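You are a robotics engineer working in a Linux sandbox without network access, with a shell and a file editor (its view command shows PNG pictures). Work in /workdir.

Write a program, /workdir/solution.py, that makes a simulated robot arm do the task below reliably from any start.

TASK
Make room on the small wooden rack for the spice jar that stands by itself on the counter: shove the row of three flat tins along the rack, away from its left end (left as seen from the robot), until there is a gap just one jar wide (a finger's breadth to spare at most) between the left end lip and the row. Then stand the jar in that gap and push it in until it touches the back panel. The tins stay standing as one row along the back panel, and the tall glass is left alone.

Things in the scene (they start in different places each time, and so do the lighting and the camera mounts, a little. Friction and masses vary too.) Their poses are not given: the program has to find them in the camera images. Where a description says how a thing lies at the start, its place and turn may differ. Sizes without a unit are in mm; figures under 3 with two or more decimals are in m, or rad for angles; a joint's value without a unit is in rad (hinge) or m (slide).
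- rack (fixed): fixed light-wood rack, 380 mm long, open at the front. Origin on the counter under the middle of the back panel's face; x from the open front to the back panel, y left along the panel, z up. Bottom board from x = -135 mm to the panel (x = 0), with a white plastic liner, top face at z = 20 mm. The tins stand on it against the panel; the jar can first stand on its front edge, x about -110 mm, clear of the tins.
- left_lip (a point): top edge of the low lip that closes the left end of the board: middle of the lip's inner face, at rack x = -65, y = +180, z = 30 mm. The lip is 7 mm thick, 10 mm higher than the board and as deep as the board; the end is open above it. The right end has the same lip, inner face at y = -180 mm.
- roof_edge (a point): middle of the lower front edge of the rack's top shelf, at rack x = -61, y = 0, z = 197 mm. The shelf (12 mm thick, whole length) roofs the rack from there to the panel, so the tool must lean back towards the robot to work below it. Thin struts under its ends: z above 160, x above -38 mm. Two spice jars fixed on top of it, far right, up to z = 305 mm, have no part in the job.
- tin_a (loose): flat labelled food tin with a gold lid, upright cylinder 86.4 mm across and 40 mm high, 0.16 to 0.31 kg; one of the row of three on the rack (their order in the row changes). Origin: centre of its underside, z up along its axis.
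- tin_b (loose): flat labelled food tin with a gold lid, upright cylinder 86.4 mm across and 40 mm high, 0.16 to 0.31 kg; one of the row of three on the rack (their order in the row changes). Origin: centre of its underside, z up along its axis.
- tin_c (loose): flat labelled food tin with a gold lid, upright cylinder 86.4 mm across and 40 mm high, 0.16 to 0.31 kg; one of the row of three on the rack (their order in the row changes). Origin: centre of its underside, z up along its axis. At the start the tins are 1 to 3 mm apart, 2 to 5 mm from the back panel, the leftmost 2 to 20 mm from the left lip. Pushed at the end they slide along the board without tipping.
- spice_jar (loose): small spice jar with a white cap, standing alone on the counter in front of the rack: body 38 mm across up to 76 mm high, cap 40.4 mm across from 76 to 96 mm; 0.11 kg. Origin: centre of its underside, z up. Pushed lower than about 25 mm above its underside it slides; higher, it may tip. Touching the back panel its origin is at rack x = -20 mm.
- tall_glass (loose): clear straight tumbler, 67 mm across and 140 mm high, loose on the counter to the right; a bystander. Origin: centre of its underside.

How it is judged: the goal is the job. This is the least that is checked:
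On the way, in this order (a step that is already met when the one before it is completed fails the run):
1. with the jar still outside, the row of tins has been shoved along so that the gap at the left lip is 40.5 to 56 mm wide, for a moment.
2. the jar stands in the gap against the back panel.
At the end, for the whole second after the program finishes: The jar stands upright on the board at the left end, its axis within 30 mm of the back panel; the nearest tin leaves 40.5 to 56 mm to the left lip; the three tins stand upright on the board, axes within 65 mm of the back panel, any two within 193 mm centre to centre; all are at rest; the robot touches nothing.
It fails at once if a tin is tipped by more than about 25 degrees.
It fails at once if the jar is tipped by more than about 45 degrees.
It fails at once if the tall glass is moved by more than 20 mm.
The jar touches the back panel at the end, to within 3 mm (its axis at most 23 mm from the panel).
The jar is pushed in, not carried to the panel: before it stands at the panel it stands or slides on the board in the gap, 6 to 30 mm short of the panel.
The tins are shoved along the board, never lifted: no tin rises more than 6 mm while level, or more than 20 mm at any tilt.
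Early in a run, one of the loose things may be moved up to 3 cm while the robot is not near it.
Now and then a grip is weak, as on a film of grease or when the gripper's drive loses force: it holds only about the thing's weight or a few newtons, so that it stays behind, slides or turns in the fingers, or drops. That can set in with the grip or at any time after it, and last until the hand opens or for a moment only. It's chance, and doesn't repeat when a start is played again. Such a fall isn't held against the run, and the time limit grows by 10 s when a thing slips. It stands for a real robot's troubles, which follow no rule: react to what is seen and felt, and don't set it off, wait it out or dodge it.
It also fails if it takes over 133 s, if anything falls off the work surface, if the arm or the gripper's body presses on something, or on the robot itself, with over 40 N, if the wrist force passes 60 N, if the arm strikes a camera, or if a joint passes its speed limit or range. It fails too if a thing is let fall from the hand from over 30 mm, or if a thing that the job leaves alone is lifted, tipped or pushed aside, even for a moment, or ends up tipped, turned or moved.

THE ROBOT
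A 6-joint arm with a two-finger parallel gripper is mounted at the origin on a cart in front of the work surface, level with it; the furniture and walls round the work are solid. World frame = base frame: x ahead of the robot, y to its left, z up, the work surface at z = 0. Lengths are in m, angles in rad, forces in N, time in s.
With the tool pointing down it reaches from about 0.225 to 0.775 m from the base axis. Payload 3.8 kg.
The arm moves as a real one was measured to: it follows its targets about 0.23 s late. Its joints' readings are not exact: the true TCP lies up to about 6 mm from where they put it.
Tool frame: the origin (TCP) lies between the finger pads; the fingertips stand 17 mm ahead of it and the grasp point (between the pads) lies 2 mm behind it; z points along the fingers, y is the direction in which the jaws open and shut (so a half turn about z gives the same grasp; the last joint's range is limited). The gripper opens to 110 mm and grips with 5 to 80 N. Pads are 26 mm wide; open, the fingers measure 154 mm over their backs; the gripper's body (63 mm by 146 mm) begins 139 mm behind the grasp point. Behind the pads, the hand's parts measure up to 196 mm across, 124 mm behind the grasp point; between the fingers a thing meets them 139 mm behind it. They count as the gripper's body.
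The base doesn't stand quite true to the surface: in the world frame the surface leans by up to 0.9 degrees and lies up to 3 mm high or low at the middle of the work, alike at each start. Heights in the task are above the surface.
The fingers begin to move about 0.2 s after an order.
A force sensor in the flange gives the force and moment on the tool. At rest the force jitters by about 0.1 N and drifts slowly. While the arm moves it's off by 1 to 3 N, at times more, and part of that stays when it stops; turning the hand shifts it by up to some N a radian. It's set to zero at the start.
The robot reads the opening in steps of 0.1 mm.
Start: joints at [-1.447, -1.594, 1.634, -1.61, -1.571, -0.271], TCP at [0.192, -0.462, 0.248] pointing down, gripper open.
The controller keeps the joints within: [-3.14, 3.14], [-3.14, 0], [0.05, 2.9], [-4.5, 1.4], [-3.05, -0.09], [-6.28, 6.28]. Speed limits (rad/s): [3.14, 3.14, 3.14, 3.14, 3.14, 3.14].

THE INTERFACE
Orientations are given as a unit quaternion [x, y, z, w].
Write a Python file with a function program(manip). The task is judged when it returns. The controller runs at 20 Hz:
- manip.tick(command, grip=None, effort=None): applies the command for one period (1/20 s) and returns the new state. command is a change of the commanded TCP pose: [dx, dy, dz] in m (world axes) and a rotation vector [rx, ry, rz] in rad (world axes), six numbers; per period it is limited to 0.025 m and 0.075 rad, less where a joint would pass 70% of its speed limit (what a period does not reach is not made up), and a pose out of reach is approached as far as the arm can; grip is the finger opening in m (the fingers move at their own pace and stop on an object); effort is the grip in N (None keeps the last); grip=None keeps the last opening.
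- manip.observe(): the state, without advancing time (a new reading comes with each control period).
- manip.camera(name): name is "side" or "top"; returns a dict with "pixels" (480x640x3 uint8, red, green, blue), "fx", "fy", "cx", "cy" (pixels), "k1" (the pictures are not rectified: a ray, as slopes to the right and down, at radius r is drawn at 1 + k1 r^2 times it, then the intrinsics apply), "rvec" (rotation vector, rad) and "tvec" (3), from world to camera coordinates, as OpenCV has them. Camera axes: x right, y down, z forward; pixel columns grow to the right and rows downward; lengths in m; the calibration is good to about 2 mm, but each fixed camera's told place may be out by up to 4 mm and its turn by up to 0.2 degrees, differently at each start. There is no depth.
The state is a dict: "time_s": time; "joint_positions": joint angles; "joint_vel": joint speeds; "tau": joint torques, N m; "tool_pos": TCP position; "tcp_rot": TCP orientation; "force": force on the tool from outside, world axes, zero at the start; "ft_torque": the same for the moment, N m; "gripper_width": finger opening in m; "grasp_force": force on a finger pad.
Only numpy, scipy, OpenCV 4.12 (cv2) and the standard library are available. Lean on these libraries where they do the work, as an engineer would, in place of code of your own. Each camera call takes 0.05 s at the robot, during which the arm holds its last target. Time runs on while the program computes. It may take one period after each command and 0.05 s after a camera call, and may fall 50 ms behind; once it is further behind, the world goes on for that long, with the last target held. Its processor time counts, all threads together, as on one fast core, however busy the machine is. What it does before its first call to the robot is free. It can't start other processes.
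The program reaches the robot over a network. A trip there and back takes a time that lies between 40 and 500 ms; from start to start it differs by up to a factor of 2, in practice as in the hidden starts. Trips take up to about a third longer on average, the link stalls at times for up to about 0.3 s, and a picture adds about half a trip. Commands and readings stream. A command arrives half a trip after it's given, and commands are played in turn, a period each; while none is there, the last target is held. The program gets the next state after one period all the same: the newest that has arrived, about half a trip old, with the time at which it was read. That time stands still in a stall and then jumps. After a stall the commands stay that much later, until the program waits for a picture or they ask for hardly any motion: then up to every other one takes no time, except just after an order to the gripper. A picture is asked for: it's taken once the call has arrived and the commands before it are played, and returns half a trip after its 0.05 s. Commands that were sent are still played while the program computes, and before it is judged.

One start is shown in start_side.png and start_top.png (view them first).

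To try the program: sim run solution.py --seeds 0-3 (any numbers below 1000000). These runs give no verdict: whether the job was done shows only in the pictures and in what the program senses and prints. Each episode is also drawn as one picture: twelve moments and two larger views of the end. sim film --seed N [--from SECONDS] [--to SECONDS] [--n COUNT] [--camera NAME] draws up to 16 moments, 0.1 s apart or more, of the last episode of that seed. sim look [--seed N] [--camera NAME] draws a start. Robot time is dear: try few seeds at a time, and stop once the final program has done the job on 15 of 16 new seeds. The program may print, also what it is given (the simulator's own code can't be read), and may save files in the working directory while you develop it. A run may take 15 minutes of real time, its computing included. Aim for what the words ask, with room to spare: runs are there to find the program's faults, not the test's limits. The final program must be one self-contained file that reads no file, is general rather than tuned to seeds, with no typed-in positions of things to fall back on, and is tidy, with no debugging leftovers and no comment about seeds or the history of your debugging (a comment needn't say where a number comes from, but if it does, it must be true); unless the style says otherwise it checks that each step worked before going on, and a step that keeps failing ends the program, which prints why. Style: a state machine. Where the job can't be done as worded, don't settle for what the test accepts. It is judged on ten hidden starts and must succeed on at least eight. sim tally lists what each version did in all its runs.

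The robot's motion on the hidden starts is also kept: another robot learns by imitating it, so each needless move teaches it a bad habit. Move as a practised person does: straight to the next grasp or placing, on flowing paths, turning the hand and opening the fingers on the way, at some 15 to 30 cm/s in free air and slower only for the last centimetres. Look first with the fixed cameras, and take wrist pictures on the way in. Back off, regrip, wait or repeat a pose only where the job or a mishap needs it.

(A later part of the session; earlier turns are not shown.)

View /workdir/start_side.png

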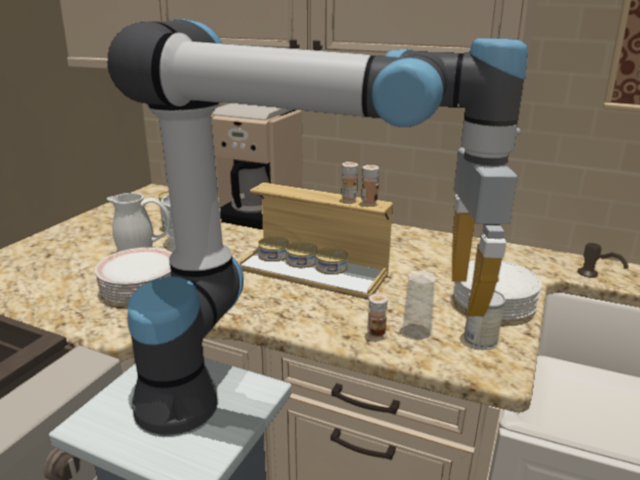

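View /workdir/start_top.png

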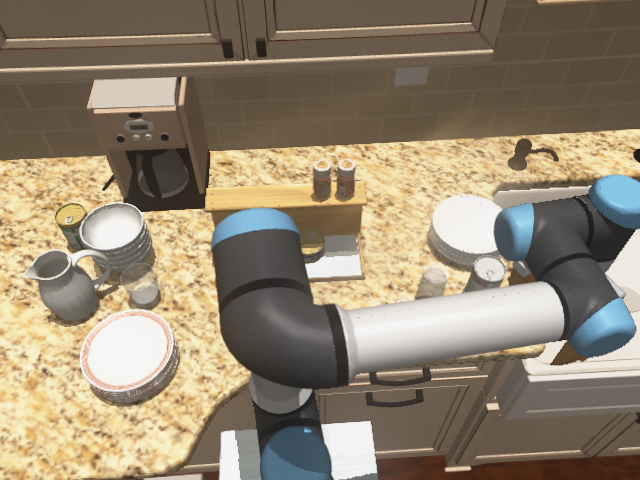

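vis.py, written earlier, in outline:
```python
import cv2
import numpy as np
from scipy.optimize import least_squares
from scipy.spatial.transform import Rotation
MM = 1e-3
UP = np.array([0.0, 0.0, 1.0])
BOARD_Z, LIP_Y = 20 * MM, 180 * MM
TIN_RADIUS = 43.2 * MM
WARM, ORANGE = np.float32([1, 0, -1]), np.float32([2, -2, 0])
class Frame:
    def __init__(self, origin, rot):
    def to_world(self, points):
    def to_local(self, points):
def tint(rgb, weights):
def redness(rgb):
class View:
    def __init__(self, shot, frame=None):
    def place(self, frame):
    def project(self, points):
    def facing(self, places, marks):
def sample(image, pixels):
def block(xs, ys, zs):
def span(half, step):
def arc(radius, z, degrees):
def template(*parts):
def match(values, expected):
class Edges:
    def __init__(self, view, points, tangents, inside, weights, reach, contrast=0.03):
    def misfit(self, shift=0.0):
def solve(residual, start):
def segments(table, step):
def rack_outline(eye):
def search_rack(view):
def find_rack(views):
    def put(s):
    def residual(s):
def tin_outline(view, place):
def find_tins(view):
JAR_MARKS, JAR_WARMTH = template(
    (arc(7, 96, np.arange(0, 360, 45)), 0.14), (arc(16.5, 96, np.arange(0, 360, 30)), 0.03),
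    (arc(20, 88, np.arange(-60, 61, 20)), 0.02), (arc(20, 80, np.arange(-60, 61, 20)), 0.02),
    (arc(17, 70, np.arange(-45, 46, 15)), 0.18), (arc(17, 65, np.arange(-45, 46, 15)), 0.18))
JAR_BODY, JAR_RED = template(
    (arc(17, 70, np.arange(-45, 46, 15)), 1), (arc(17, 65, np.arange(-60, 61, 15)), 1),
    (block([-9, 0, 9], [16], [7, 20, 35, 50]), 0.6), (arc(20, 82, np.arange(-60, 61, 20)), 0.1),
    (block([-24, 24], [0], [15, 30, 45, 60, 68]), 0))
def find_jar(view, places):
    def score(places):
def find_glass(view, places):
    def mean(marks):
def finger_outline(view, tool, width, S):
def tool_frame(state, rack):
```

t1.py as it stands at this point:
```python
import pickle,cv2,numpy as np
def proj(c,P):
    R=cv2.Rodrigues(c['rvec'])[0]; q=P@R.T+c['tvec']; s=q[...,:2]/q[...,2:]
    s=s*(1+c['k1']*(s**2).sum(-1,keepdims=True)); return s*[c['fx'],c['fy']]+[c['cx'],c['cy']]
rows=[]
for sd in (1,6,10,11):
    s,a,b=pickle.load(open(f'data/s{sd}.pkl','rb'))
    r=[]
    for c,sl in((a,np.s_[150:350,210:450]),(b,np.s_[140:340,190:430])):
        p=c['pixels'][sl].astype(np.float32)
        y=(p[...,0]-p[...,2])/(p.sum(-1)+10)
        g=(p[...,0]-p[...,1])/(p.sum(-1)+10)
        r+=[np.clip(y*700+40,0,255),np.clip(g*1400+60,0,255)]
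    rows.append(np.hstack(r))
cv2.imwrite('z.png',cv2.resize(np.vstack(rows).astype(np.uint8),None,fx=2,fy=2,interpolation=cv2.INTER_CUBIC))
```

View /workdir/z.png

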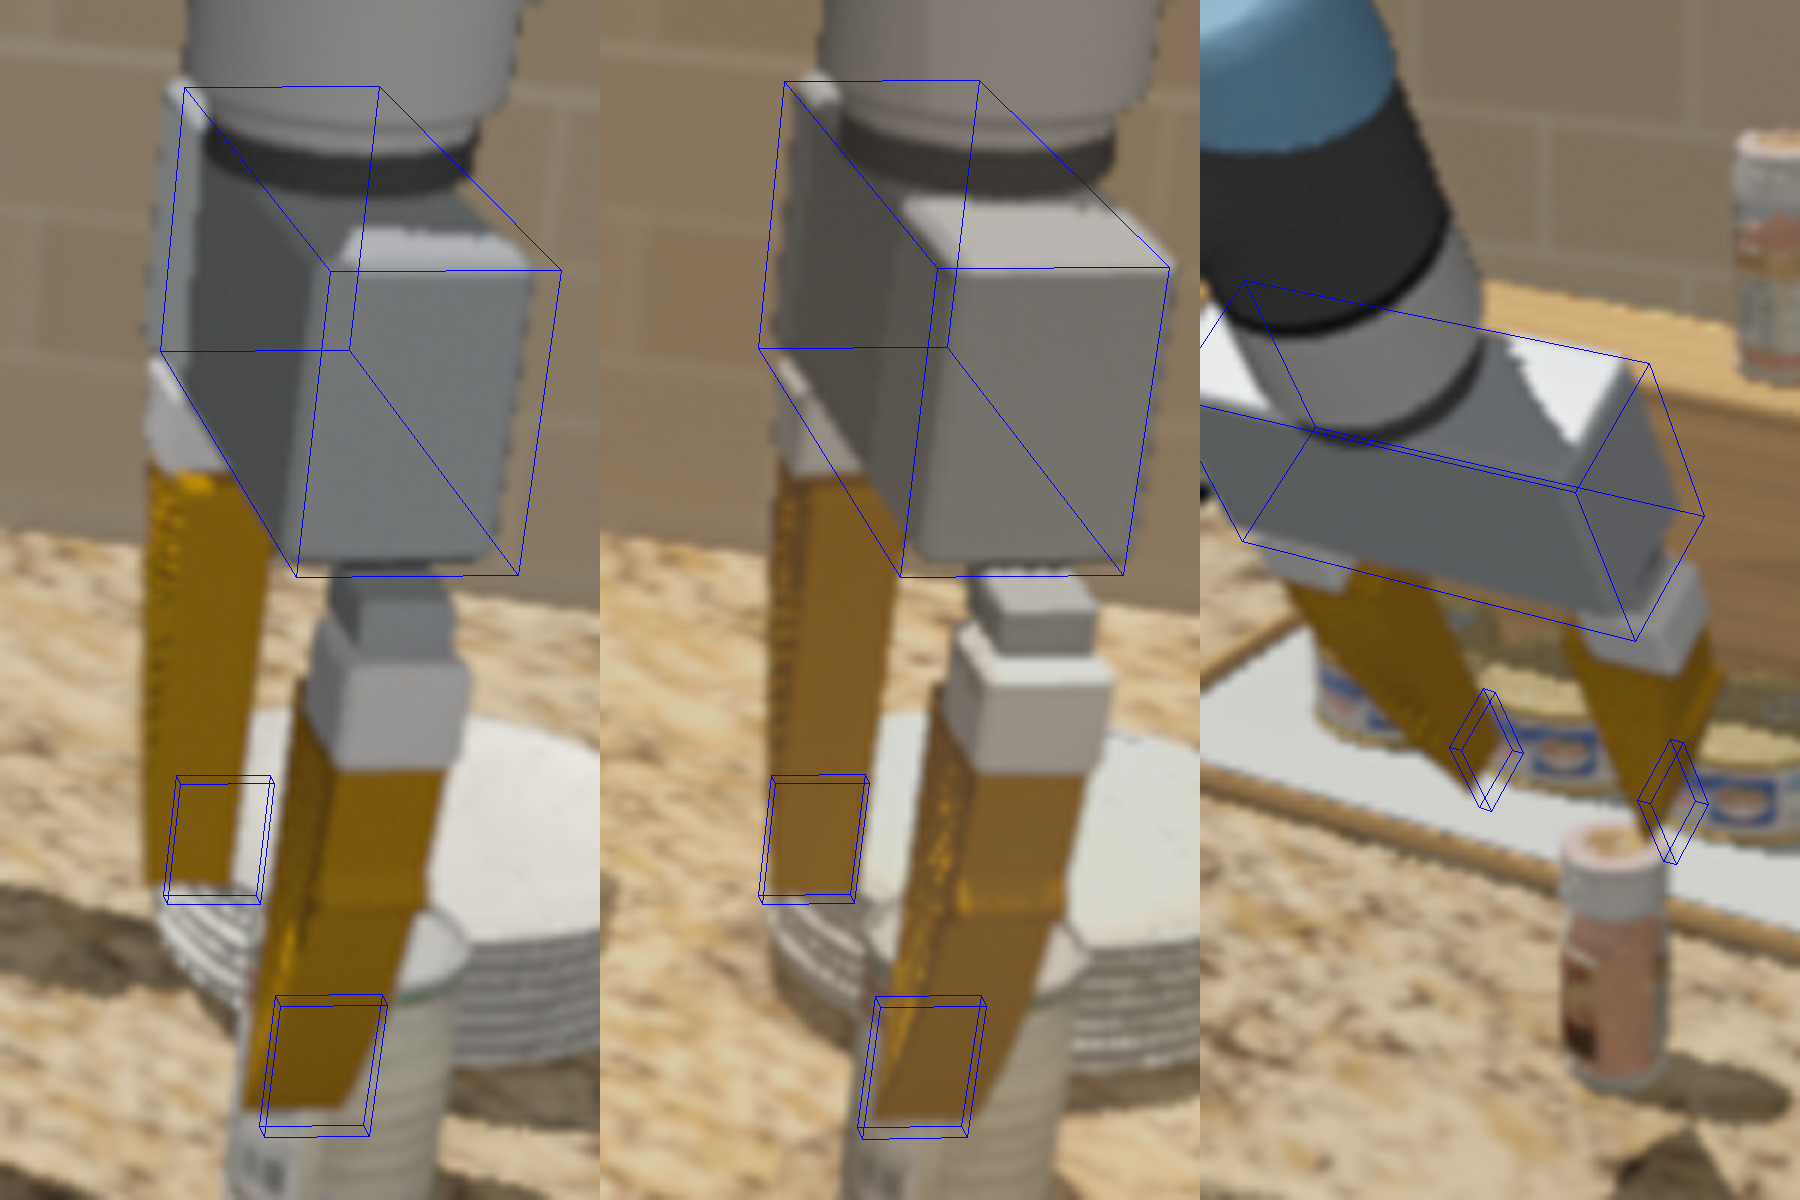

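```bash
cd /workdir; cat > t11.py <<'E'
from vis import *
import pickle
np.set_printoptions(precision=1,suppress=True,linewidth=200)
def outline(eye,D):
    T,LF,BZ,L,PL,LZ,LO,TS=D
    e = eye[1] < -LIP_Y
    back, lip = (T, 30) if e else (0, 20)
    table = [((TS, 180, 209), (TS, -50, 209), (0, 0, -1)),
        ((0, PL, 75), (0, PL, 155 if e else 125), (0, -1, 0)),
        ((back, -PL, 40), (back, -PL, 190 if e else 125), (0, 1, 0)),
        ((LF, 170, 20), (LF, -170, 20), (-1, 0, 0)),
        ((-122, 180, 20), (-85, 180, 20), (0, 1, 0)),
        ((-125, LO, LZ), (-70, LO, LZ), (0, -1, 0)),
        ((0, -115, 20), (0, -160, 20), (0, 0, 1)),
        ((-120, -180, LZ if e else 20), (-15, -180, LZ if e else 20), (0, -1, 0)),
        ((-55, L, 209), (5, L, 209), (0, -1, 0)),
        ((-135, 170, BZ), (-135, -170, BZ), (0, 0, 1))]
    ids=np.concatenate([[i]*len(segments([t],6)[0]) for i,t in enumerate(table)])
    return segments(table,6),ids
D0=np.array([11,-131,9,188,188,30,188,11.])
data=[]
for sd in range(13):
    s,a,b=pickle.load(open(f'data/s{sd}.pkl','rb'))
    V=[View(a),View(b)];rack,fr,st=find_rack(V);px=None
    if sd in (0,1,2,4,8,9,12):
        jar=find_jar(V[0],block(np.arange(-340,-145,5),span(380,4),[0]))[0];px=[]
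        for v in V:
            c=v.project(jar+[0,0,.096]) if v is V[0] else v.project(find_jar(v,jar+block(span(20,4),span(20,4),[0]))[0]+[0,0,.096])
            for _ in range(4):
                g=np.stack(np.meshgrid(span(5.5,.5),span(3 if v is V[0] else 5,.5)),-1);m=((g/g.max((0,1)))**2).sum(-1)<1
                w=np.clip(sample(tint(v.rgb,WARM),c+g)-.05,0,.06)*m;c=c+(g*w[...,None]).sum((0,1))/w.sum()
            px.append(c)
    E=[Edges(v,*outline(v.eye,D0)[0],WARM,2.5) for v in V]
    data.append((V,E,[v.eye for v in V],px,np.r_[st[:4],st[6:],jar[:2]]*1e3))
def one(G,s,d,detail=None):
    V,E,eye,px,_=d;s=s*1e-3;out=[]
    rot=Rotation.from_euler('zyx',[s[3],G[8]*1e-3,G[9]*1e-3]).as_matrix()
    for i in (0,1):
        V[i].place(Frame(s[:3]+s[4+3*i:7+3*i],rot));(p,_,_),ids=outline(eye[i],G[:8]);E[i].points=p[E[i].good]
        m=E[i].misfit();out.append(m)
        if detail is not None:
            for k in set(ids[E[i].good]): detail.setdefault((i,int(k)),[]).append(np.median(m[ids[E[i].good]==k]))
        out.append((V[i].project(np.r_[s[10:12],.0965])-px[i])*JW if px else s[10:12])
    return np.concatenate(out+[s[4:10]/.006,[(s[2]-G[10]*1e-3)/.004]])
for JW in (.01,5):
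  x=np.r_[D0,0,0,0,np.concatenate([d[4] for d in data])]
  for it in range(8):
    Js=[];rs=[]
    for k,d in enumerate(data):
        idx=np.r_[0:11,11+12*k:23+12*k];z=x[idx];r=one(z[:11],z[11:],d);J=np.zeros((len(r),len(x)))
        for j,c in enumerate(idx):
            zz=z.copy();zz[j]+=.01;J[:,c]=(one(zz[:11],zz[11:],d)-r)/.01
        Js.append(J);rs.append(r)
    J=np.vstack(Js);r=np.concatenate(rs);x=x-np.linalg.solve(J.T@J+1e-3*np.eye(len(x)),J.T@r)*.8
  print(JW,r@r,x[:8],np.degrees(x[8:10]*1e-3).round(2).tolist(),x[10]);print(x[11:].reshape(-1,12)[:,:10])
  det={}
  for k,d in enumerate(data): one(x[:11],x[11+12*k:23+12*k],d,det)
  print({k:round(float(np.median(v)),2) for k,v in sorted(det.items())})
E
OMP_NUM_THREADS=1 python3 t11.py
```

```text
0.01 672.0159907923603 [   8.8 -132.9    8.9  188.2  188.4   30.5  185.7   11.3] [-0.35, -0.62] 1.5690360680264284
[[ 689.3 -137.6   -1.6 -170.9   -6.     0.8   -3.1    6.    -0.8   -4. ]
 [ 668.2 -121.8   -1.4  156.1   -2.3   -4.7    0.8    2.3    4.7   -7.5]
 [ 643.1  -82.1    3.7 -152.5   -3.     0.5    1.2    3.    -0.5    3.6]
 [ 638.5  -35.4    3.    25.4   -1.9   -2.3   -1.4    1.9    2.3    4.5]
 [ 682.4 -133.6    1.2 -158.9    2.5   -1.4   -3.4   -2.5    1.4    2.4]
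 [ 608.6    8.     2.3  -82.8   -3.7   -2.1    4.     3.7    2.1   -2.4]
 [ 635.  -102.9    2.9  -44.5   -2.1   -1.5    2.     2.1    1.5    1. ]
 [ 621.   -80.9    1.1  -91.8   -4.9   -0.8    0.7    4.9    0.8   -1.9]
 [ 601.2 -104.     2.1   98.6   -0.2   -4.    -0.8    0.2    4.     2. ]
 [ 589.    15.2    1.5   92.3   -6.     0.1   -2.9    6.    -0.1    2.8]
 [ 628.9  -32.2    1.7 -133.6   -1.8    0.5   -1.7    1.8   -0.5    1.9]
 [ 636.5  -20.6    2.  -172.1    1.1    0.3    2.4   -1.1   -0.3   -1.5]
 [ 574.    46.7    2.1 -118.2   -3.6   -0.2   -1.1    3.6    0.2    2.3]]
{(0, 0): 0.07, (0, 1): -0.29, (0, 2): -0.04, (0, 3): -0.06, (0, 4): -0.52, (0, 5): -0.11, (0, 6): -0.04, (0, 7): 0.03, (0, 8): -0.07, (0, 9): 0.01, (1, 0): -0.42, (1, 1): -0.01, (1, 2): -0.0, (1, 3): 0.04, (1, 4): -0.09, (1, 5): 0.06, (1, 6): 0.2, (1, 7): 0.02, (1, 8): 0.01, (1, 9): 0.11}
5 724.9886505354818 [   7.5 -134.4    7.8  187.5  188.5   29.3  185.5    8.9] [0.52, -0.75] 2.3663724629637413
[[ 686.6 -138.2   -0.6 -174.8   -7.7    0.3   -2.3    7.7   -0.3   -4.4]
 [ 667.1 -122.4   -1.1  157.1   -3.9   -4.4    1.3    3.9    4.4   -9.2]
 [ 640.7  -82.7    4.7 -156.1   -4.2   -0.3    1.7    4.2    0.3    3.5]
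 [ 636.6  -35.9    3.6   23.9   -3.4   -2.8   -1.1    3.4    2.8    3.8]
 [ 680.  -134.2    2.1 -162.8    0.9   -1.9   -2.7   -0.9    1.9    2. ]
 [ 606.3    7.2    3.1  -85.6   -5.4   -2.7    4.6    5.4    2.7   -2.9]
 [ 632.8 -103.5    3.8  -47.9   -3.7   -2.     2.4    3.7    2.     0.8]
 [ 618.8  -81.6    1.8  -95.2   -6.8   -1.3    1.5    6.8    1.3   -2.8]
 [ 599.3 -104.3    2.8   98.9   -1.3   -4.1   -0.5    1.3    4.1    1.6]
 [ 587.    14.8    2.3   92.3   -7.1   -0.4   -2.7    7.1    0.4    2.5]
 [ 626.5  -33.     2.5 -136.7   -3.7   -0.2   -0.9    3.7    0.2    1.2]
 [ 633.9  -21.6    2.9 -175.7   -0.9   -0.5    3.2    0.9    0.5   -2.1]
 [ 571.6   45.8    3.  -121.    -4.9   -1.    -0.4    4.9    1.     1.9]]
{(0, 0): 0.09, (0, 1): -0.21, (0, 2): -0.04, (0, 3): -0.17, (0, 4): -0.21, (0, 5): 0.04, (0, 6): -0.1, (0, 7): 0.01, (0, 8): -0.15, (0, 9): -0.02, (1, 0): -0.44, (1, 1): -0.01, (1, 2): 0.03, (1, 3): 0.27, (1, 4): 0.09, (1, 5): 0.01, (1, 6): 0.21, (1, 7): 0.06, (1, 8): 0.07, (1, 9): 0.04}
```

```bash
cd /workdir; cat > solution.py <<'E'
"""Shove the row of tins along the rack, stand the spice jar in the gap and push it to the panel.

Everything is planned in the rack's frame: x towards the back panel, y to the left, z up.
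A hand pose is (x, y, z, heading, lean): the fingers point down, tilted by `lean` towards
`heading`, and the jaws open sideways. Lengths are in m, except that the shape tables given
to block(), arc() and segments() are in mm.
"""
from collections import Counter

import cv2
import numpy as np
from scipy.optimize import least_squares
from scipy.spatial.transform import Rotation

cv2.setNumThreads(1)

MM = 1e-3
UP = np.array([0.0, 0.0, 1.0])
PERIOD = 0.05

# The things.
BOARD_Z, LIP_Y = 20 * MM, 180 * MM
TIN_RADIUS, JAR_RADIUS = 43.2 * MM, 19 * MM
GLASS_RADIUS, GLASS_HEIGHT = 33.5 * MM, 140 * MM

# The robot.
WRIST_TO_TCP, SHOULDER_OFFSET = 324 * MM, 133.3 * MM
LEAN = np.radians(30)           # keeps the hand clear of the top shelf
TIP_AHEAD = 20 * MM             # foremost corner of a leaning fingertip, ahead of the TCP
FINGER_BACK = 7 * MM            # from the middle of the shut fingers to the side that shoves

# The plan.
GAP, GAP_TOLERANCE = 48.5 * MM, 4 * MM
SHOVE_X, SHOVE_Z = -48 * MM, 61 * MM
GRASP_HEIGHT = 76 * MM          # TCP above the jar's underside: the pads hold the cap
HOVER = 80 * MM                 # back along the fingers from the grasp
CARRY_Z = 32 * MM               # the jar's underside while it is carried
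ENTRY_X = -172 * MM             # the jar in front of the gap, still above the counter
STAND_X = -40 * MM              # the jar in the gap, 20 mm short of the panel
PUSH_Z = 48 * MM                # the fingertips meet the jar 20 mm above its underside
OPEN, RELEASED, SQUEEZED, FORK = 66 * MM, 54 * MM, 20 * MM, 10 * MM
GRIP_FORCE = 15.0
FAST, NEAR, SLOW = 0.28, 0.12, 0.03
TRIES = 4


class Failure(Exception):
    """The job cannot go on; the message says why."""


# ---------------------------------------------------------------- geometry

class Frame:
    """A rigid frame, placed in its parent by `origin` and the matrix `rot`."""

    def __init__(self, origin, rot):
        self.origin, self.rot = np.asarray(origin, float), rot

    def to_parent(self, points):
        return points @ self.rot.T + self.origin

    def to_local(self, points):
        return (points - self.origin) @ self.rot


def span(half, step):
    n = round(half / step)
    return np.arange(-n, n + 1) * step


def block(xs, ys, zs):
    """All combinations of the coordinates, as points."""
    return np.stack(np.meshgrid(xs, ys, zs, indexing="ij"), -1).reshape(-1, 3) * MM


def arc(radius, z, degrees):
    """Points round a vertical axis, with 0 degrees along +y."""
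    a = np.radians(degrees)
    return np.stack([radius * np.sin(a), radius * np.cos(a), np.full(len(a), z)], 1) * MM


def segments(table, step):
    """Points, tangents and inward directions along (from, to, inward) lines."""
    points, tangents, inward = [], [], []
    for a, b, inside in table:
        run = np.subtract(b, a)
        length = np.linalg.norm(run)
        n = max(3, int(length / step))
        points.append(np.linspace(a, b, n) * MM)
        tangents.append(np.tile(run / length, (n, 1)))
        inward.append(np.tile(inside, (n, 1)))
    return np.vstack(points), np.vstack(tangents), np.vstack(inward)


def hand_rotation(heading, lean):
    return Rotation.from_euler("ZY", [heading, np.pi - lean])


def finger_axis(heading, lean=LEAN):
    return np.array([np.sin(lean) * np.cos(heading), np.sin(lean) * np.sin(heading), -np.cos(lean)])


def finger_corners(width):
    """Corners of the wedge-shaped front part of each finger, in the tool frame."""
    half = width / MM / 2
    return [np.vstack([block([-12, 12], side * (half + np.array([0, 4.5])), [13]),
                       block([-12.5, 12.5], side * (half + np.array([4, 32])), [-44])])
            for side in (-1, 1)]


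# ---------------------------------------------------------------- pictures

# Colour differences over brightness: these hardly change with light and shadow.
WARM, ORANGE = np.float32([1, 0, -1]), np.float32([2, -2, 0])


def tint(rgb, weights):
    return rgb @ weights / (rgb.sum(-1) + 10)


def redness(rgb):
    r, g, b = rgb[..., 0], rgb[..., 1], rgb[..., 2]
    return (r - g - 0.6 * abs(g - b)) / (r + g + b + 30)


def sample(image, pixels):
    return cv2.remap(image, pixels.astype(np.float32), None, cv2.INTER_LINEAR,
                     borderMode=cv2.BORDER_REPLICATE)


def template(*parts):
    """Join (points, expected colour) pairs."""
    return np.vstack([p for p, _ in parts]), np.concatenate([np.full(len(p), v) for p, v in parts])


def match(values, expected):
    """Correlation of each row of values with what is expected."""
    v = values - values.mean(-1, keepdims=True)
    e = expected - expected.mean()
    return v @ e / (np.linalg.norm(v, axis=-1) * np.linalg.norm(e) + 1e-9)


def solve(residual, start):
    return least_squares(residual, start, x_scale=MM, ftol=1e-4, max_nfev=30).x


class View:
    """A picture with its camera model, taking points in a chosen frame."""

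    def __init__(self, shot, frame):
        self.shot = shot
        self.rgb = shot["pixels"].astype(np.float32)
        self.use_frame(frame)

    def use_frame(self, frame):
        rot = cv2.Rodrigues(np.asarray(self.shot["rvec"], float))[0]
        self.frame = frame
        self.rot, self.tvec = rot @ frame.rot, rot @ frame.origin + self.shot["tvec"]
        self.eye = -self.tvec @ self.rot

    def project(self, points):
        ray = points @ self.rot.T + self.tvec
        x, y = ray[..., 0] / ray[..., 2], ray[..., 1] / ray[..., 2]
        shot = self.shot
        bend = 1 + shot["k1"] * (x * x + y * y)
        return np.stack([shot["fx"] * bend * x + shot["cx"], shot["fy"] * bend * y + shot["cy"]], -1)

    def facing(self, places, marks):
        """The marks of an upright round thing at each place, their +y turned to the camera."""
        toward = (self.eye - places) * [1, 1, 0]
        toward /= np.linalg.norm(toward, axis=-1, keepdims=True)
        axes = np.stack([np.cross(toward, UP), toward, np.broadcast_to(UP, toward.shape)], -2)
        return places[..., None, :] + marks @ axes

    def read(self, image, places, marks):
        return sample(image, self.project(self.facing(places, marks)))


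class Edges:
    """Colour edges found within `reach` pixels of an outline; the tint rises `inward`."""

    def __init__(self, view, outline, weights, reach, contrast=0.03):
        points, tangents, inward = outline
        at = view.project(points)
        along = view.project(points + tangents * MM) - at
        along /= np.linalg.norm(along, axis=1, keepdims=True)
        normal = along[:, ::-1] * [1, -1]
        normal *= np.sign(np.sum((view.project(points + inward * MM) - at) * normal, 1))[:, None]
        steps = span(reach + 1, 0.5)
        line = at[:, None] + steps[:, None] * normal[:, None]
        rgb = sum(sample(view.rgb, line + s * along[:, None]) for s in (-1, 0, 1)) / 3
        colour = tint(rgb, weights)
        rise = colour[:, 4:] - colour[:, :-4]
        rows = np.arange(len(at))
        k = np.argmax(rise * (1 - 0.3 * (steps[2:-2] / reach) ** 2), 1)
        # The fine position comes from a signal linear in RGB, which blur does not shift.
        level = (colour[rows, k] + colour[rows, k + 4]) / 2
        slope = np.maximum(np.diff(rgb @ weights - level[:, None] * rgb.sum(-1), axis=1), 0)
        middle = (steps[1:] + steps[:-1]) / 2
        weight = slope ** 2 * (abs(middle - steps[k + 2][:, None]) < 1.6)
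        offset = weight @ middle / (weight.sum(1) + 1e-9)
        good = (rise[rows, k] > contrast) & (k > 0) & (k < rise.shape[1] - 1)
        self.view, self.points, self.normal = view, points[good], normal[good]
        self.pixels = (at + offset[:, None] * normal)[good]
        self.share = good.mean()

    def misfit(self, shift=0.0):
        """Pixel distances to the shifted outline, with outliers played down."""
        error = np.sum((self.view.project(self.points + shift) - self.pixels) * self.normal, 1)
        return np.sign(error) * 0.7 * np.sqrt(np.log1p((error / 0.7) ** 2))


# ---------------------------------------------------------------- finding things

def rack_outline(eye):
    """Borders of the wood, as seen from `eye`."""
    from_right = eye[1] < -LIP_Y
    back, lip, top = (8, 30, 160) if from_right else (0, 20, 125)
    table = [((9, 180, 209), (9, -50, 209), (0, 0, -1)),
             ((0, 188, 75), (0, 188, top), (0, -1, 0)),
             ((back, -188, 40), (back, -188, top), (0, 1, 0)),
             ((-134.5, 170, 20), (-134.5, -170, 20), (-1, 0, 0)),
             ((-122, 180, 20), (-85, 180, 20), (0, 1, 0)),
             ((-125, 186, 30), (-70, 186, 30), (0, -1, 0)),
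             ((0, -115, 20), (0, -160, 20), (0, 0, 1)),
             ((-120, -180, lip), (-15, -180, lip), (0, -1, 0))]
    if from_right:
        table += [((-55, 188, 209), (5, 188, 209), (0, -1, 0)),
                  ((-135, 170, 8), (-135, -170, 8), (0, 0, 1))]
    return segments(table, 6)


def search_rack(view):
    """Rough place and turn of the rack, from a search of the counter ahead of the robot."""
    wood, liner, other = 1, 0, 0.45
    points, expected = template(
        (block([0], span(170, 34), [95, 130, 165]), wood), (block([-25], [170, 100, 30, -40], [209]), wood),
        (block([-112], span(160, 32), [20]), liner), (block([-80, -40], [-150], [20]), liner),
        (block([0], [-215, 215], [80, 120, 160]), other), (block([0], [170, 100, 30, -40], [235]), other),
        (block([-165], span(160, 40), [0]), other))
    image = cv2.GaussianBlur(tint(view.rgb, WARM), (0, 0), 2)

    def best(places, yaws):
        scores = np.array([match(sample(image, view.project(
            places[:, None] + Rotation.from_euler("z", yaw).apply(points))), expected) for yaw in yaws])
        i, j = np.unravel_index(scores.argmax(), scores.shape)
        return places[j], yaws[i], scores[i, j]

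    place, yaw, _ = best(block(np.arange(460, 800, 20), span(300, 20), [0]), span(0.5, 0.1))
    return best(place + block(span(30, 5), span(30, 5), [0]), yaw + span(0.12, 0.03))


def find_rack(side, top):
    """The rack's frame in the world, or None.

    Each camera's told pose is a little out, so each is given a shift of its own. Both views
    are left in the rack's frame, and what they see is then true relative to the rack.
    """
    place, yaw, score = search_rack(side)
    if score < 0.8:
        return None
    views = side, top
    start = np.r_[place, yaw, np.zeros(8)]      # origin, yaw, pitch, roll and the two shifts
    spread = np.r_[1, 1, 0.002, 1, 0.01, 0.01, np.full(6, 0.003)]

    def apply(state):
        rot = Rotation.from_euler("zyx", state[3:6]).as_matrix()
        for view, shift in zip(views, (state[6:9], state[9:12])):
            view.use_frame(Frame(state[:3] + shift, rot))
        return Frame(state[:3], rot)

    def residual(state):
        apply(state)
        return np.concatenate([e.misfit() for e in edges] + [(state - start) / spread])

    state = start
    for reach, cameras in ((5, 1), (6, 2), (3, 2), (2.5, 2)):
        apply(state)
        edges = [Edges(view, rack_outline(view.eye), WARM, reach) for view in views[:cameras]]
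        state = solve(residual, state)
    return apply(state)


def tin_outline(view, place):
    """The far edge of the lid, and the near edges of the top and bottom rims."""
    far, near = np.arange(84, 280, 6), np.arange(-72, 73, 6)
    points = np.vstack([arc(43, 59.5, far), arc(42.6, 55, near), arc(43, 20.5, near)])
    angles = np.r_[far, near, near]
    sense = np.r_[np.ones(len(far)), -np.ones(2 * len(near))][:, None]
    tangents, radials = (view.facing(place, arc(1 / MM, 0, a)) - place for a in (angles + 90, angles))
    return view.facing(place, points), tangents, radials * sense


def find_tins(view):
    """The three tins' axes from left to right, or None."""
    near = np.arange(-60, 61, 15)
    marks, expected = template(
        (arc(33, 59, np.arange(0, 360, 30)), 0.45), (arc(15, 59, np.arange(0, 360, 60)), 0.45),
        (arc(43, 49, near), -0.1), (arc(43, 29, near), 0.1), (arc(43, 22, near), 0.3),
        (arc(56, 20, near[2:-2]), 0), (arc(56, 60, np.arange(140, 221, 10)), 0.9))
    places = block(np.arange(-100, -35, 3), span(141, 3), [0])
    scores = match(view.read(tint(view.rgb, ORANGE), places, marks), expected)
    tins = []
    for _ in range(3):
        if scores.max() < 0.55:
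            return None
        place = places[scores.argmax()]
        scores[np.linalg.norm(places - place, axis=1) < 1.75 * TIN_RADIUS] = -1
        for reach in (3, 2):
            edges = Edges(view, tin_outline(view, place), ORANGE, reach)
            shift = solve(lambda s: np.r_[edges.misfit(np.r_[s, 0]), s / 0.01], np.zeros(2))
            place = place + np.r_[shift, 0]
        tins.append(place)
    return np.array(sorted(tins, key=lambda tin: -tin[1]))


def find_jar(view, places):
    """The underside of the upright jar, near one of `places`, or None."""
    front, narrow = np.arange(-60, 61, 20), np.arange(-45, 46, 15)
    cap_marks, cap_warmth = template(       # orange print, white cap, brown spice
        (arc(7, 96, np.arange(0, 360, 45)), 0.14), (arc(16.5, 96, np.arange(0, 360, 30)), 0.03),
        (arc(20, 88, front), 0.02), (arc(20, 79, front), 0.02),
        (arc(19, 70, narrow), 0.18), (arc(19, 62, narrow), 0.18))
    body_marks, body_redness = template(
        (arc(19, 70, narrow), 1), (arc(19, 62, narrow), 1), (block([-9, 0, 9], [17], [10, 22, 35, 48]), 0.6),
        (arc(20, 80, front), 0.1), (block([-24, 24], [0], [15, 30, 45, 60, 68]), 0))
    warm, red = tint(view.rgb, WARM), np.clip(redness(view.rgb), -0.03, 0.08)

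    def score(places):
        reds = view.read(red, places, body_marks)
        spice = reds[:, body_redness == 1].mean(1) - reds[:, body_redness == 0].mean(1)
        shape = 0.7 * match(view.read(warm, places, cap_marks), cap_warmth) + 0.3 * match(reds, body_redness)
        return shape * np.clip(spice / 0.02, 0, 1)

    near = (places[np.argsort(score(places))[-5:], None] + block(span(6, 1), span(4, 1), [0])).reshape(-1, 3)
    scores = score(near)
    view.jar_score = scores.max()
    if scores.max() < 0.75:
        return None
    close = np.linalg.norm(near - near[scores.argmax()], axis=1) < 10 * MM
    return np.average(near, axis=0, weights=np.maximum(scores - scores.max() + 0.03, 0) * close)


def find_glass(view):
    """The glass's underside, or None: it takes the warmth out of what lies behind it."""
    places = block(np.arange(-330, 0, 8), np.arange(-450, -40, 5), [0])
    warm = cv2.GaussianBlur(tint(view.rgb, WARM), (0, 0), 1)
    heights, front = np.arange(10, 140, 12), np.arange(-50, 51, 10)
    borders = [(block([37 * side], [0], heights), block([23 * side], [0], heights)) for side in (-1, 1)]
    borders += [(arc(42, 0, front), arc(22, 0, front)), (arc(40, 140, front + 180), arc(20, 140, front + 180))]
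    steps = np.array([np.clip(view.read(warm, places, outside) - view.read(warm, places, inside),
                              -0.06, 0.06).mean(1) for outside, inside in borders])
    scores = steps.mean(0) + steps[:3].min(0)
    view.glass_score = scores.max()
    return places[scores.argmax()] if scores.max() > 0.03 else None


def finger_outline(view, tool, width):
    fingers = finger_corners(width)
    table = []
    for corners in fingers if width > 5 * MM else [np.vstack(fingers)]:
        placed = tool.to_parent(corners) / MM
        hull = cv2.convexHull(view.project(placed * MM).astype(np.float32), returnPoints=False).ravel()
        for i, j in zip(hull, np.roll(hull, 1)):
            if max(corners[i, 2], corners[j, 2]) > 0:
                a, b = placed[i], placed[j]
                table.append((0.9 * a + 0.1 * b, 0.1 * a + 0.9 * b, (placed.mean(0) - a) / 30))
    return segments(table, 3)


def find_fingers(view, tool, width):
    """Two directions across the line of sight and how far along them the fingers are seen
    from `tool`, or None."""
    across = np.linalg.svd([tool.origin - view.eye])[2][1:]
    shift = np.zeros(2)
    for reach in (8, 3, 2):
        outline = finger_outline(view, Frame(tool.origin + shift @ across, tool.rot), width)
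        edges = Edges(view, outline, WARM, reach, contrast=0.08)
        if edges.share < 0.5:
            return None
        shift = shift + solve(lambda s: edges.misfit(s @ across), np.zeros(2))
    return across, shift


def find_held_jar(view, tool):
    """The underside of the jar that hangs between the fingers, or None."""
    return None


# ---------------------------------------------------------------- moving

class Arm:
    """Streams smooth paths, given in the rack's frame, to the robot."""

    def __init__(self, manip, rack):
        self.manip, self.rack = manip, rack
        self.offset = np.zeros(3)       # where the hand really is, less where the joints put it
        self.state = manip.observe()
        left = self.tool.rot[:, 1]
        self.sent = np.r_[self.tool.origin, np.arctan2(-left[0], left[1]), 0.0]
        self.sent_rotation = Rotation.from_quat(self.state["tcp_rot"])

    @property
    def tool(self):
        """The tool frame as the joints report it."""
        rot = Rotation.from_quat(self.state["tcp_rot"]).as_matrix()
        return Frame(self.rack.to_local(self.state["tool_pos"]), self.rack.rot.T @ rot)

    @property
    def position(self):
        return self.tool.origin + self.offset

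    @property
    def target(self):
        return self.sent + np.r_[self.offset, 0, 0]

    @property
    def force(self):
        return self.state["force"] @ self.rack.rot

    def step(self, pose, grip=None):
        pose = pose - np.r_[self.offset, 0, 0]
        rotation = Rotation.from_matrix(self.rack.rot) * hand_rotation(*pose[3:])
        command = np.r_[self.rack.rot @ (pose - self.sent)[:3], (rotation * self.sent_rotation.inv()).as_rotvec()]
        self.state = self.manip.tick(command, grip, None if grip is None else GRIP_FORCE)
        self.sent, self.sent_rotation = pose, rotation

    def hold(self, seconds):
        for _ in range(round(seconds / PERIOD)):
            self.step(self.target)

    def settle(self, watch=None):
        """Hold until the readings show the arm at rest at its target, or `watch` says stop."""
        for _ in range(40):
            if watch and watch():
                return
            if np.linalg.norm(self.position - self.target[:3]) < 0.4 * MM:
                return
            self.step(self.target)

    def wrist(self, pose):
        """The wrist's place in the world."""
        return self.rack.to_parent(pose[:3] - WRIST_TO_TCP * finger_axis(*pose[3:]))

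    def plan(self, legs, blend):
        """Poses, one a period, along (pose, speed) legs whose corners are rounded over `blend` s."""
        poses, speeds = [self.target], []
        for pose, speed in legs:
            poses.extend(np.linspace(poses[-1], pose, 11)[1:])
            speeds += [speed] * 10
        change = np.diff(poses, axis=0)
        x, y, _ = np.transpose([self.wrist(pose) for pose in poses])
        base = np.arctan2(y, x) - np.arcsin(np.minimum(SHOULDER_OFFSET / np.hypot(x, y), 1))
        times = np.r_[0, np.cumsum(1e-6 + np.max([np.linalg.norm(change[:, :3], axis=1) / speeds,
                                                  np.linalg.norm(change[:, 3:], axis=1) / 0.9,
                                                  abs(np.diff(base)) / 1.2], axis=0))]
        window = np.hanning(round(blend / PERIOD) + 2)[1:-1]
        clock = np.arange(2 - len(window), np.ceil(times[-1] / PERIOD) + len(window)) * PERIOD
        return np.transpose([np.convolve(np.interp(clock, times, values), window / window.sum(), "valid")
                             for values in np.transpose(poses)])

    def move(self, legs, blend=0.35, grip=None, when=None, watch=None):
        """Follow the legs; set the opening to `grip` at the first pose that `when` accepts.

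        Returns False if `watch` stopped the move.
        """
        for pose in self.plan(legs, blend):
            if grip is not None and (when is None or when(pose)):
                self.step(pose, grip)
                grip = None
            else:
                self.step(pose)
            if watch and watch():
                return False
        return True

    def press(self, legs, direction, firm, extra, **options):
        """Follow the legs, then go on along `direction`, by `extra` at most, until the hand is
        resisted with `firm` newtons. Returns whether it was."""
        rest = self.force

        def resisted():
            return (rest - self.force) @ direction > firm

        self.move(legs, watch=resisted, **options)
        self.settle(resisted)
        for _ in range(round(extra / (2.5 * MM))):
            if resisted():
                break
            self.move([(self.target + np.r_[2.5 * MM * direction, 0, 0], SLOW)], blend=0.1)
            self.settle(resisted)
        return resisted()


def hand(x, y, z, heading=0.0):
    return np.array([x, y, z, heading, LEAN])


def drawn_back(pose, distance):
    return pose - np.r_[distance * finger_axis(*pose[3:]), 0, 0]


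# ---------------------------------------------------------------- the job

class Job:
    """The state machine: each state is a method that returns the next, or None at the end."""

    def __init__(self, manip):
        self.manip = manip
        self.arm = self.side_frame = self.view = None
        self.tins = self.jar = self.glass = None
        self.touch_offset = None        # the hand's offset along the rack, felt at the tins
        self.rack_offset = np.zeros(3)  # the hand's offset when it works at the gap

    def run(self):
        state, visits = self.survey, Counter()
        while state:
            visits[state] += 1
            if visits[state] > TRIES:
                raise Failure(f"'{state.__name__}' has not worked in {TRIES} tries")
            state = state()

    # ---- sensing

    @property
    def gap(self):
        return LIP_Y - self.tins[0, 1] - TIN_RADIUS

    @property
    def lane(self):
        """The middle of the gap."""
        return LIP_Y - self.gap / 2

    def look(self):
        self.arm.hold(0.2)
        self.view = View(self.manip.camera("side"), self.side_frame)
        self.arm.state = self.manip.observe()

    def locate_hand(self, at_gap):
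        """Estimate the hand's offset from the latest picture and, at the gap, from touch."""
        rows, values = [np.eye(3) / 4], [np.zeros(3)]
        seen = find_fingers(self.view, self.arm.tool, self.arm.state["gripper_width"])
        if seen is None:
            return
        rows.append(seen[0])
        values.append(seen[1])
        if at_gap and self.touch_offset is not None:
            rows.append([[0, 1 / 1.5, 0]])
            values.append([self.touch_offset / 1.5])
        self.arm.offset = np.linalg.lstsq(np.vstack(rows), np.concatenate(values), rcond=None)[0]
        if at_gap:
            self.rack_offset = self.arm.offset

    def locate_jar(self):
        counter = block(np.arange(-340, -100, 5), span(400, 4), [0])
        counter = counter[(counter[:, 0] < -145 * MM) | (abs(counter[:, 1]) > 200 * MM)]
        board = block(np.arange(-130, -15, 5), span(164, 4), [BOARD_Z / MM])
        return find_jar(self.view, np.vstack([counter, board]))

    def grasp_pose(self):
        """A grasp of the jar, turned only as far as the glass and the arm's reach ask."""
        def cost(pose):
            cramped = max(0, 0.2 - np.hypot(*self.arm.wrist(drawn_back(pose, HOVER))[:2]))
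            crowded = 0
            if self.glass is not None:
                corners = hand_rotation(*pose[3:]).apply(np.vstack(finger_corners(OPEN)))
                fingers = np.vstack([(corners + np.roll(corners, 4, axis=0)) / 2, corners])
                swept = np.vstack([fingers + drawn_back(pose, d)[:3] for d in np.linspace(0, HOVER, 9)])
                sideways = np.linalg.norm((swept - self.glass)[:, :2], axis=1) - GLASS_RADIUS
                crowded = max(0, 0.025 - np.maximum(sideways, swept[:, 2] - GLASS_HEIGHT).min())
            return abs(pose[3]) + 15 * cramped + 150 * crowded

        return min((hand(*self.jar + GRASP_HEIGHT * UP, heading) for heading in span(1.1, 0.05)), key=cost)

    def jar_lost(self):
        return self.arm.state["gripper_width"] < 33 * MM

    # ---- states

    def survey(self):
        """Find the rack and the tins with both cameras."""
        world = Frame(np.zeros(3), np.eye(3))
        side, top = (View(self.manip.camera(name), world) for name in ("side", "top"))
        rack = find_rack(side, top)
        self.tins = find_tins(side) if rack else None
        if self.tins is None:
            return self.survey
        self.view, self.side_frame = side, side.frame
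        self.arm = Arm(self.manip, rack)
        return self.shove

    def shove(self):
        """Lower the shut fingers beside the row and shove it as far as the gap needs."""
        arm = self.arm
        edge = self.tins[0, 1] + TIN_RADIUS
        start = hand(SHOVE_X, edge + FINGER_BACK + 22 * MM, SHOVE_Z)
        arm.move([(drawn_back(start, 0.11), FAST), (drawn_back(start, 0.03), 0.2), (start, NEAR)],
                 blend=0.6, grip=0.0)
        travel = GAP - self.gap
        end = edge + FINGER_BACK - travel + 6 * MM
        felt = False
        speed = 0.0
        while arm.target[1] - end > 0.1 * MM:
            left = arm.target[1] - end
            speed = min(speed + 0.01, 0.04, np.sqrt(0.2 * left))
            arm.step(arm.target - [0, min(speed * PERIOD, left), 0, 0, 0])
            if not felt and arm.state["grasp_force"] > 0.05:
                felt = True
                self.touch_offset = edge + FINGER_BACK - arm.tool.origin[1]
                end = arm.position[1] - travel
        return self.check_gap

    def check_gap(self):
        self.look()
        tins = find_tins(self.view)
        if tins is None:
            return self.check_gap
        self.tins = tins
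        self.touch_offset = tins[0, 1] + TIN_RADIUS + FINGER_BACK - self.arm.tool.origin[1]
        self.locate_hand(at_gap=True)
        if self.gap < GAP - GAP_TOLERANCE:
            self.arm.move([(self.arm.target - [0, GAP - self.gap, 0, 0, 0], SLOW)])
            return self.check_gap
        return self.approach

    def approach(self):
        self.jar = self.locate_jar()
        if self.jar is None:
            raise Failure("the jar is not seen standing anywhere")
        self.glass = find_glass(self.view)
        arm = self.arm
        out = drawn_back(arm.target + [0, 8 * MM, 0, 0, 0], 0.1)
        arm.move([(out, 0.2), (drawn_back(self.grasp_pose(), HOVER), FAST)], blend=0.5,
                 grip=OPEN, when=lambda pose: pose[2] > 0.11)
        return self.grasp

    def grasp(self):
        arm = self.arm
        self.look()
        self.locate_hand(at_gap=False)
        self.jar = self.locate_jar()
        if self.jar is None:
            raise Failure("the jar is not seen standing anywhere")
        pose = self.grasp_pose()
        arm.move([(drawn_back(pose, 0.8 * HOVER), NEAR), (drawn_back(pose, 0.02), 0.15), (pose, 0.08)])
        for opening in np.linspace(OPEN, SQUEEZED, 7)[1:]:
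            arm.step(pose, opening)
        return self.carry

    def carry(self):
        arm = self.arm
        x, y, _, heading, _ = arm.target
        z = CARRY_Z + GRASP_HEIGHT
        shift = self.rack_offset - arm.offset
        lifted = hand(min(x, max(ENTRY_X, x - 0.04)), y, z, heading)
        entry = hand(ENTRY_X, self.lane, z) - np.r_[shift[:2], 0, 0, 0]
        arm.move([(lifted, NEAR), (entry, 0.2)], blend=0.45, watch=self.jar_lost)
        arm.offset = arm.offset + np.r_[shift[:2], 0]
        self.look()
        return self.stand

    def stand(self):
        arm = self.arm
        down = hand(STAND_X, self.lane, BOARD_Z + GRASP_HEIGHT - 1.5 * MM)
        above = down + [-4 * MM, 0, 10 * MM, 0, 0]
        self.stood = arm.press([(above, NEAR), (down, SLOW)], -UP, 3.0, 8 * MM)
        return self.push

    def push(self):
        arm = self.arm
        arm.step(arm.target, RELEASED)
        arm.hold(0.15)
        arm.offset = self.rack_offset
        behind = STAND_X - JAR_RADIUS - TIP_AHEAD - 14 * MM
        home = -2 * JAR_RADIUS - TIP_AHEAD
        legs = [(hand(behind, self.lane, arm.target[2] + 3 * MM), NEAR), (hand(behind, self.lane, PUSH_Z), NEAR),
                (hand(behind + 10 * MM, self.lane, PUSH_Z), 0.06), (hand(home + 1 * MM, self.lane, PUSH_Z), SLOW)]
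        self.pushed = arm.press(legs, np.array([1.0, 0, 0]), 5.0, 12 * MM, blend=0.3,
                                grip=FORK, when=lambda pose: pose[0] < behind + 3 * MM)
        return self.withdraw

    def withdraw(self):
        arm = self.arm
        clear = arm.target - [15 * MM, 0, 0, 0, 0]
        arm.move([(clear, 0.06), (drawn_back(clear, 0.09), 0.2)])
        self.look()
        self.jar, self.tins = self.locate_jar(), find_tins(self.view)
        return None


def program(manip):
    try:
        Job(manip).run()
    except Failure as why:
        print(f"Stopped: {why}.")
E
cat > dev_tail.py <<'E'

import pickle, os
np.set_printoptions(precision=1,suppress=True,linewidth=200)
class Spy:
    def __init__(s,m): s.m=m; s.log=[]; s.shots=[]; s.job=None; s.name=''
    def observe(s): return s.m.observe()
    def tick(s,c,g=None,e=None):
        st=s.m.tick(c,g,e); s.log.append((s.name,s.job.arm.sent.copy(),s.job.arm.offset.copy(),g,st)); return st
    def camera(s,n):
        c=s.m.camera(n); s.shots.append((s.name,n,c,s.m.observe())); return c
def wrap(name):
    f=getattr(Job,name)
    def g(self):
        self.manip.name=name; r=f(self); a=self.arm
        k=lambda v: None if v is None else np.array(v)*1e3
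        if a: print('%-9s t=%.1f'%(name,a.state['time_s']),'pos',k(a.position),'off',k(a.offset),'F',a.force,'w %.1f g %.1f'%(a.state['gripper_width']*1e3,a.state['grasp_force']),
           *(('tins',k(self.tins[:,:2].ravel()),'gap %.1f'%(self.gap*1e3)) if name in('survey','check_gap','withdraw','verify') and self.tins is not None else ()),
           *(('touch %.1f'%(self.touch_offset*1e3),) if name in('shove','check_gap') and self.touch_offset else ()),
           *(('jar',k(self.jar),'%.2f'%getattr(self.view,'jar_score',0),'glass',k(self.glass),'hd %.2f'%a.sent[3]) if name in('approach','grasp','withdraw','verify','recover') else ()))
        return r
    g.__name__=name; setattr(Job,name,g)
import inspect
src=[n for n in Job.__dict__]
for n in src[src.index('survey'):]:
    if inspect.isfunction(Job.__dict__[n]): wrap(n)
def program(manip):
    spy=Spy(manip); job=spy.job=Job(spy)
    try:
        job.run()
        if TOUCH:
            a=job.arm; spy.name='touch'
            a.move([(hand(-.105,job.lane,.049),NEAR)]); a.settle()
            while a.state['grasp_force']<.1 and a.target[2]>.025: a.step(a.target-[0,0,.00025,0,0])
            print('board z %.1f'%(a.position[2]*1e3)); a.move([(hand(-.15,job.lane,.13),NEAR)])
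    except Failure as why: print('Stopped:',why)
    finally:
        tag=int(abs(spy.shots[0][2]['tvec'][0])*1e7)%100000
        pickle.dump((spy.log,spy.shots,job.arm.rack.__dict__,job.side_frame.__dict__),open(f'data/run_{tag}.pkl','wb')); print('tag',tag)
E
cat > go.sh <<'E'
#!/bin/bash
# usage: go.sh seeds [touch] [extra file]
( cat solution.py; echo "TOUCH=${2:-0}"; [ -n "$3" ] && cat $3; cat dev_tail.py ) > dev.py
sim run dev.py --seeds $1 | tee last.log
python3 - <<'P'
import re,os
for s,tag in re.findall(r'seed (\d+): .*?tag (\d+)',open('last.log').read(),re.S): os.rename(f'data/run_{tag}.pkl',f'data/r{s}.pkl')
P
E
chmod +x go.sh
cat > t7.py <<'E'
from solution import *
import pickle,time
np.set_printoptions(precision=1,suppress=True,linewidth=200)
W=Frame(np.zeros(3),np.eye(3))
class J: pass
for sd in range(13):
    s,a,b=pickle.load(open(f'data/s{sd}.pkl','rb'))
    t=time.process_time();V=[View(a,W),View(b,W)];rack=find_rack(*V);v=V[0];t=time.process_time()-t
    j=J();j.view=v
    tins=find_tins(v); jar=Job.locate_jar(j); gl=find_glass(v);js=v.jar_score
    jt=find_jar(V[1],jar+block(span(20,4),span(20,4),[0]))
    allp=block(np.arange(-340,-145,5),span(400,4),[0]);allp=np.vstack([allp,block(np.arange(-130,-15,5),span(164,4),[20])]);find_jar(v,allp[np.linalg.norm(allp-jar,axis=1)>.06])
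    print(sd,'%.2f'%t,rack.origin*1e3,Rotation.from_matrix(rack.rot).as_euler('zyx',True),'x',tins[:,0]*1e3,'gaps',-np.diff(np.r_[223.2,tins[:,1]*1e3])-86.4,'jar',jar*1e3,'%.2f/%.2f'%(js,v.jar_score),None if jt is None else (jt-jar)[:2]*1e3,'glass',gl[:2]*1e3,'%.3f'%v.glass_score)
E
OMP_NUM_THREADS=1 python3 t7.py
```

```text
0 0.35 [ 691.  -137.3   -2. ] [-9.7 -0.6 -0.5] x [-48.2 -49.5 -46.6] gaps [3.5 1.  1.4] jar [-210.4  -47.2    0. ] 0.92/0.75 [-5.4 -3.7] glass [-258. -205.] 0.096
1 0.24 [ 669.5 -121.    -1.3] [ 9.2 -0.7 -0.2] x [-48.5 -48.6 -48.6] gaps [13.   1.6  0.7] jar [-176.6  -50.5    0. ] 0.92/0.48 [-3.9 -2.6] glass [-242. -135.] 0.082
2 0.30 [643.5 -82.2   2.8] [-8.7  0.1 -0.5] x [-47.7 -47.2 -46.7] gaps [6.4 1.1 1.7] jar [-239.  -135.1    0. ] 0.95/0.45 [-3.6 -1.5] glass [-210. -255.] 0.079
3 0.26 [638.4 -35.6   2. ] [ 1.6  0.3 -0.6] x [-48.3 -47.4 -46.1] gaps [12.7  1.5  1.4] jar [-183.9   37.4    0. ] 0.91/0.61 None glass [-202. -300.] 0.100
4 0.23 [ 680.4 -134.3    0.3] [-9.2  0.7 -0.6] x [-47.1 -45.8 -45.3] gaps [12.7  2.1  0.8] jar [-242.7 -124.4    0. ] 0.94/0.52 [-1.6  0. ] glass [-186. -225.] 0.071
5 0.26 [610.3   8.8   1.5] [-4.5 -0.2 -0.4] x [-50.4 -49.6 -47.7] gaps [15.  -0.8  0.6] jar [-191.5   15.5    0. ] 0.92/0.62 None glass [-202. -315.] 0.082
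6 0.33 [ 639.6 -102.7    1.1] [-2.3 -1.  -0.4] x [-48.4 -48.2 -47.8] gaps [8.  2.  1.5] jar [-209.3  131.     0. ] 0.94/0.63 None glass [-234. -190.] 0.094
7 0.25 [623.5 -80.2   0.4] [-5.1 -0.6 -0.4] x [-48.6 -47.2 -47. ] gaps [4.2 0.6 2.4] jar [-201.    37.8    0. ] 0.90/0.56 None glass [-138. -265.] 0.064
8 0.32 [ 601.5 -104.4    1.1] [ 5.5  0.3 -0.6] x [-46.8 -47.1 -46.1] gaps [13.2  1.6  2.1] jar [-190.1    5.4    0. ] 0.92/0.79 [-3.7 -2.1] glass [-226. -160.] 0.083
9 0.19 [588.8  16.2   1.1] [ 5.6  0.2 -0.2] x [-48.7 -48.5 -47.9] gaps [4.1 1.4 0.9] jar [-194.1 -177.1    0. ] 0.95/0.78 [-3.9 -0.9] glass [-170. -285.] 0.097
10 0.18 [627.1 -31.9   1.1] [-7.4  0.6 -0.4] x [-46.8 -46.7 -45.9] gaps [17.3  0.4  0.7] jar [-220.8  100.1    0. ] 0.90/0.45 None glass [-186. -285.] 0.101
11 0.18 [634.7 -20.7   1.5] [-9.8  0.5 -0.5] x [-48.2 -46.7 -45.8] gaps [3.2 0.9 1.8] jar [-183.2    3.7    0. ] 0.91/0.74 None glass [-146. -345.] 0.109
12 0.22 [573.7  47.1   1.5] [-6.6  0.4 -0.3] x [-49.9 -46.8 -45.4] gaps [16.3  0.2  1.7] jar [-156.9 -283.2    0. ] 0.96/0.76 [-5.4 -1.9] glass [ -66. -310.] 0.080
```

```bash
cd /workdir; ./go.sh 2-3 1
```

```text
seed 2: ran (32.86 s, 0.74 s of it while the program computed)
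  peaks (forces smoothed over 0.04 s; joint_speed as a share of its limit): {'wrist_N': 13.17, 'joint_speed': 0.36}
  printed:
    survey    t=1.4 pos [-388.6 -445.8  240.7] off [0. 0. 0.] F [-0.  -0.3  0.2] w 110.5 g 0.0 tins [-47.7 130.4 -47.2  42.9 -46.7 -45.2] gap 6.4
    shove     t=7.1 pos [-48.1 156.4  61. ] off [0. 0. 0.] F [-1.3  3.7  1. ] w 0.4 g 1.1 touch 4.9
    check_gap t=8.1 pos [-51.8 141.5  66.2] off [-3.8  7.6  5.2] F [-1.3  3.3  1. ] w 0.4 g 1.1 tins [-43.4  91.1 -44.4   5.5 -47.5 -80.9] gap 45.7 touch 7.3
    approach  t=10.4 pos [-178.3   19.7  149.9] off [-3.8  7.6  5.2] F [-1.2  1.6  0.9] w 66.0 g 0.0 jar [-226.  -122.4    0. ] 0.94 glass [-210. -255.    0.] hd 0.00
    grasp     t=12.8 pos [-237.9 -125.    98.6] off [-1.   9.   7.1] F [-0.3  2.1  0.5] w 66.0 g 0.0 jar [-225.2 -124.4    0. ] 0.89 glass [-210. -255.    0.] hd 0.00
    carry     t=15.9 pos [-172.1  156.9  107.9] off [-3.8  7.6  7.1] F [-0.9  0.8 -0.2] w 38.1 g 15.0
    stand     t=18.4 pos [-40.3 157.1  95.3] off [-3.8  7.6  7.1] F [-1.4  1.5  3.9] w 38.1 g 15.0
    push      t=23.4 pos [-53.7 157.2  47.7] off [-3.8  7.6  5.2] F [-7.6  1.   2.9] w 10.0 g 3.1
    withdraw  t=25.4 pos [-111.8  157.1  125.8] off [-3.8  7.6  5.2] F [-0.4  1.3 -0.3] w 10.0 g 0.0 tins [-43.6  89.3 -44.2   4.6 -47.2 -81.5] gap 47.5 jar [-20.6 154.8  20. ] 0.87 glass [-210. -255.    0.] hd 0.00
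    board z 42.4
    tag 91475
seed 3: stopped at 11.41 s: the force at the wrist passed 60 N (11.41 s, 0.27 s of it while the program computed)
  peaks (forces smoothed over 0.04 s; joint_speed as a share of its limit): {'wrist_N': 60.04, 'joint_speed': 0.25}
  printed:
    survey    t=1.1 pos [-458.7 -416.3  239.3] off [0. 0. 0.] F [-0.1  0.1 -0.2] w 110.5 g 0.0 tins [-48.3 124.1 -47.4  36.1 -46.1 -51.7] gap 12.7
    shove     t=6.5 pos [-48.  157.6  61. ] off [0. 0. 0.] F [-1.9  2.4 -0.5] w 0.4 g 1.0 touch 0.6
    check_gap t=8.3 pos [-34.2 143.1  54.2] off [13.9 16.5 -6.6] F [-2.8  2.5 -0.6] w 0.4 g 1.4 tins [-48.  112.  -43.5   7.2 -47.3 -77.9] gap 24.8 touch 23.5
    check_gap t=10.9 pos [  7.1 125.6  33. ] off [ 55.3  43.8 -27.7] F [-3.8  9.7 -0.4] w 0.4 g 4.6 tins [ -29.4  134.2  -43.2  -17.6  -47.4 -102.3] gap 2.6 touch 69.7
    tag 50699
seed 2 drawn, picture: /workdir/pics/film_16_2.png
seed 3 drawn, picture: /workdir/pics/film_16_3.png
2 run
```

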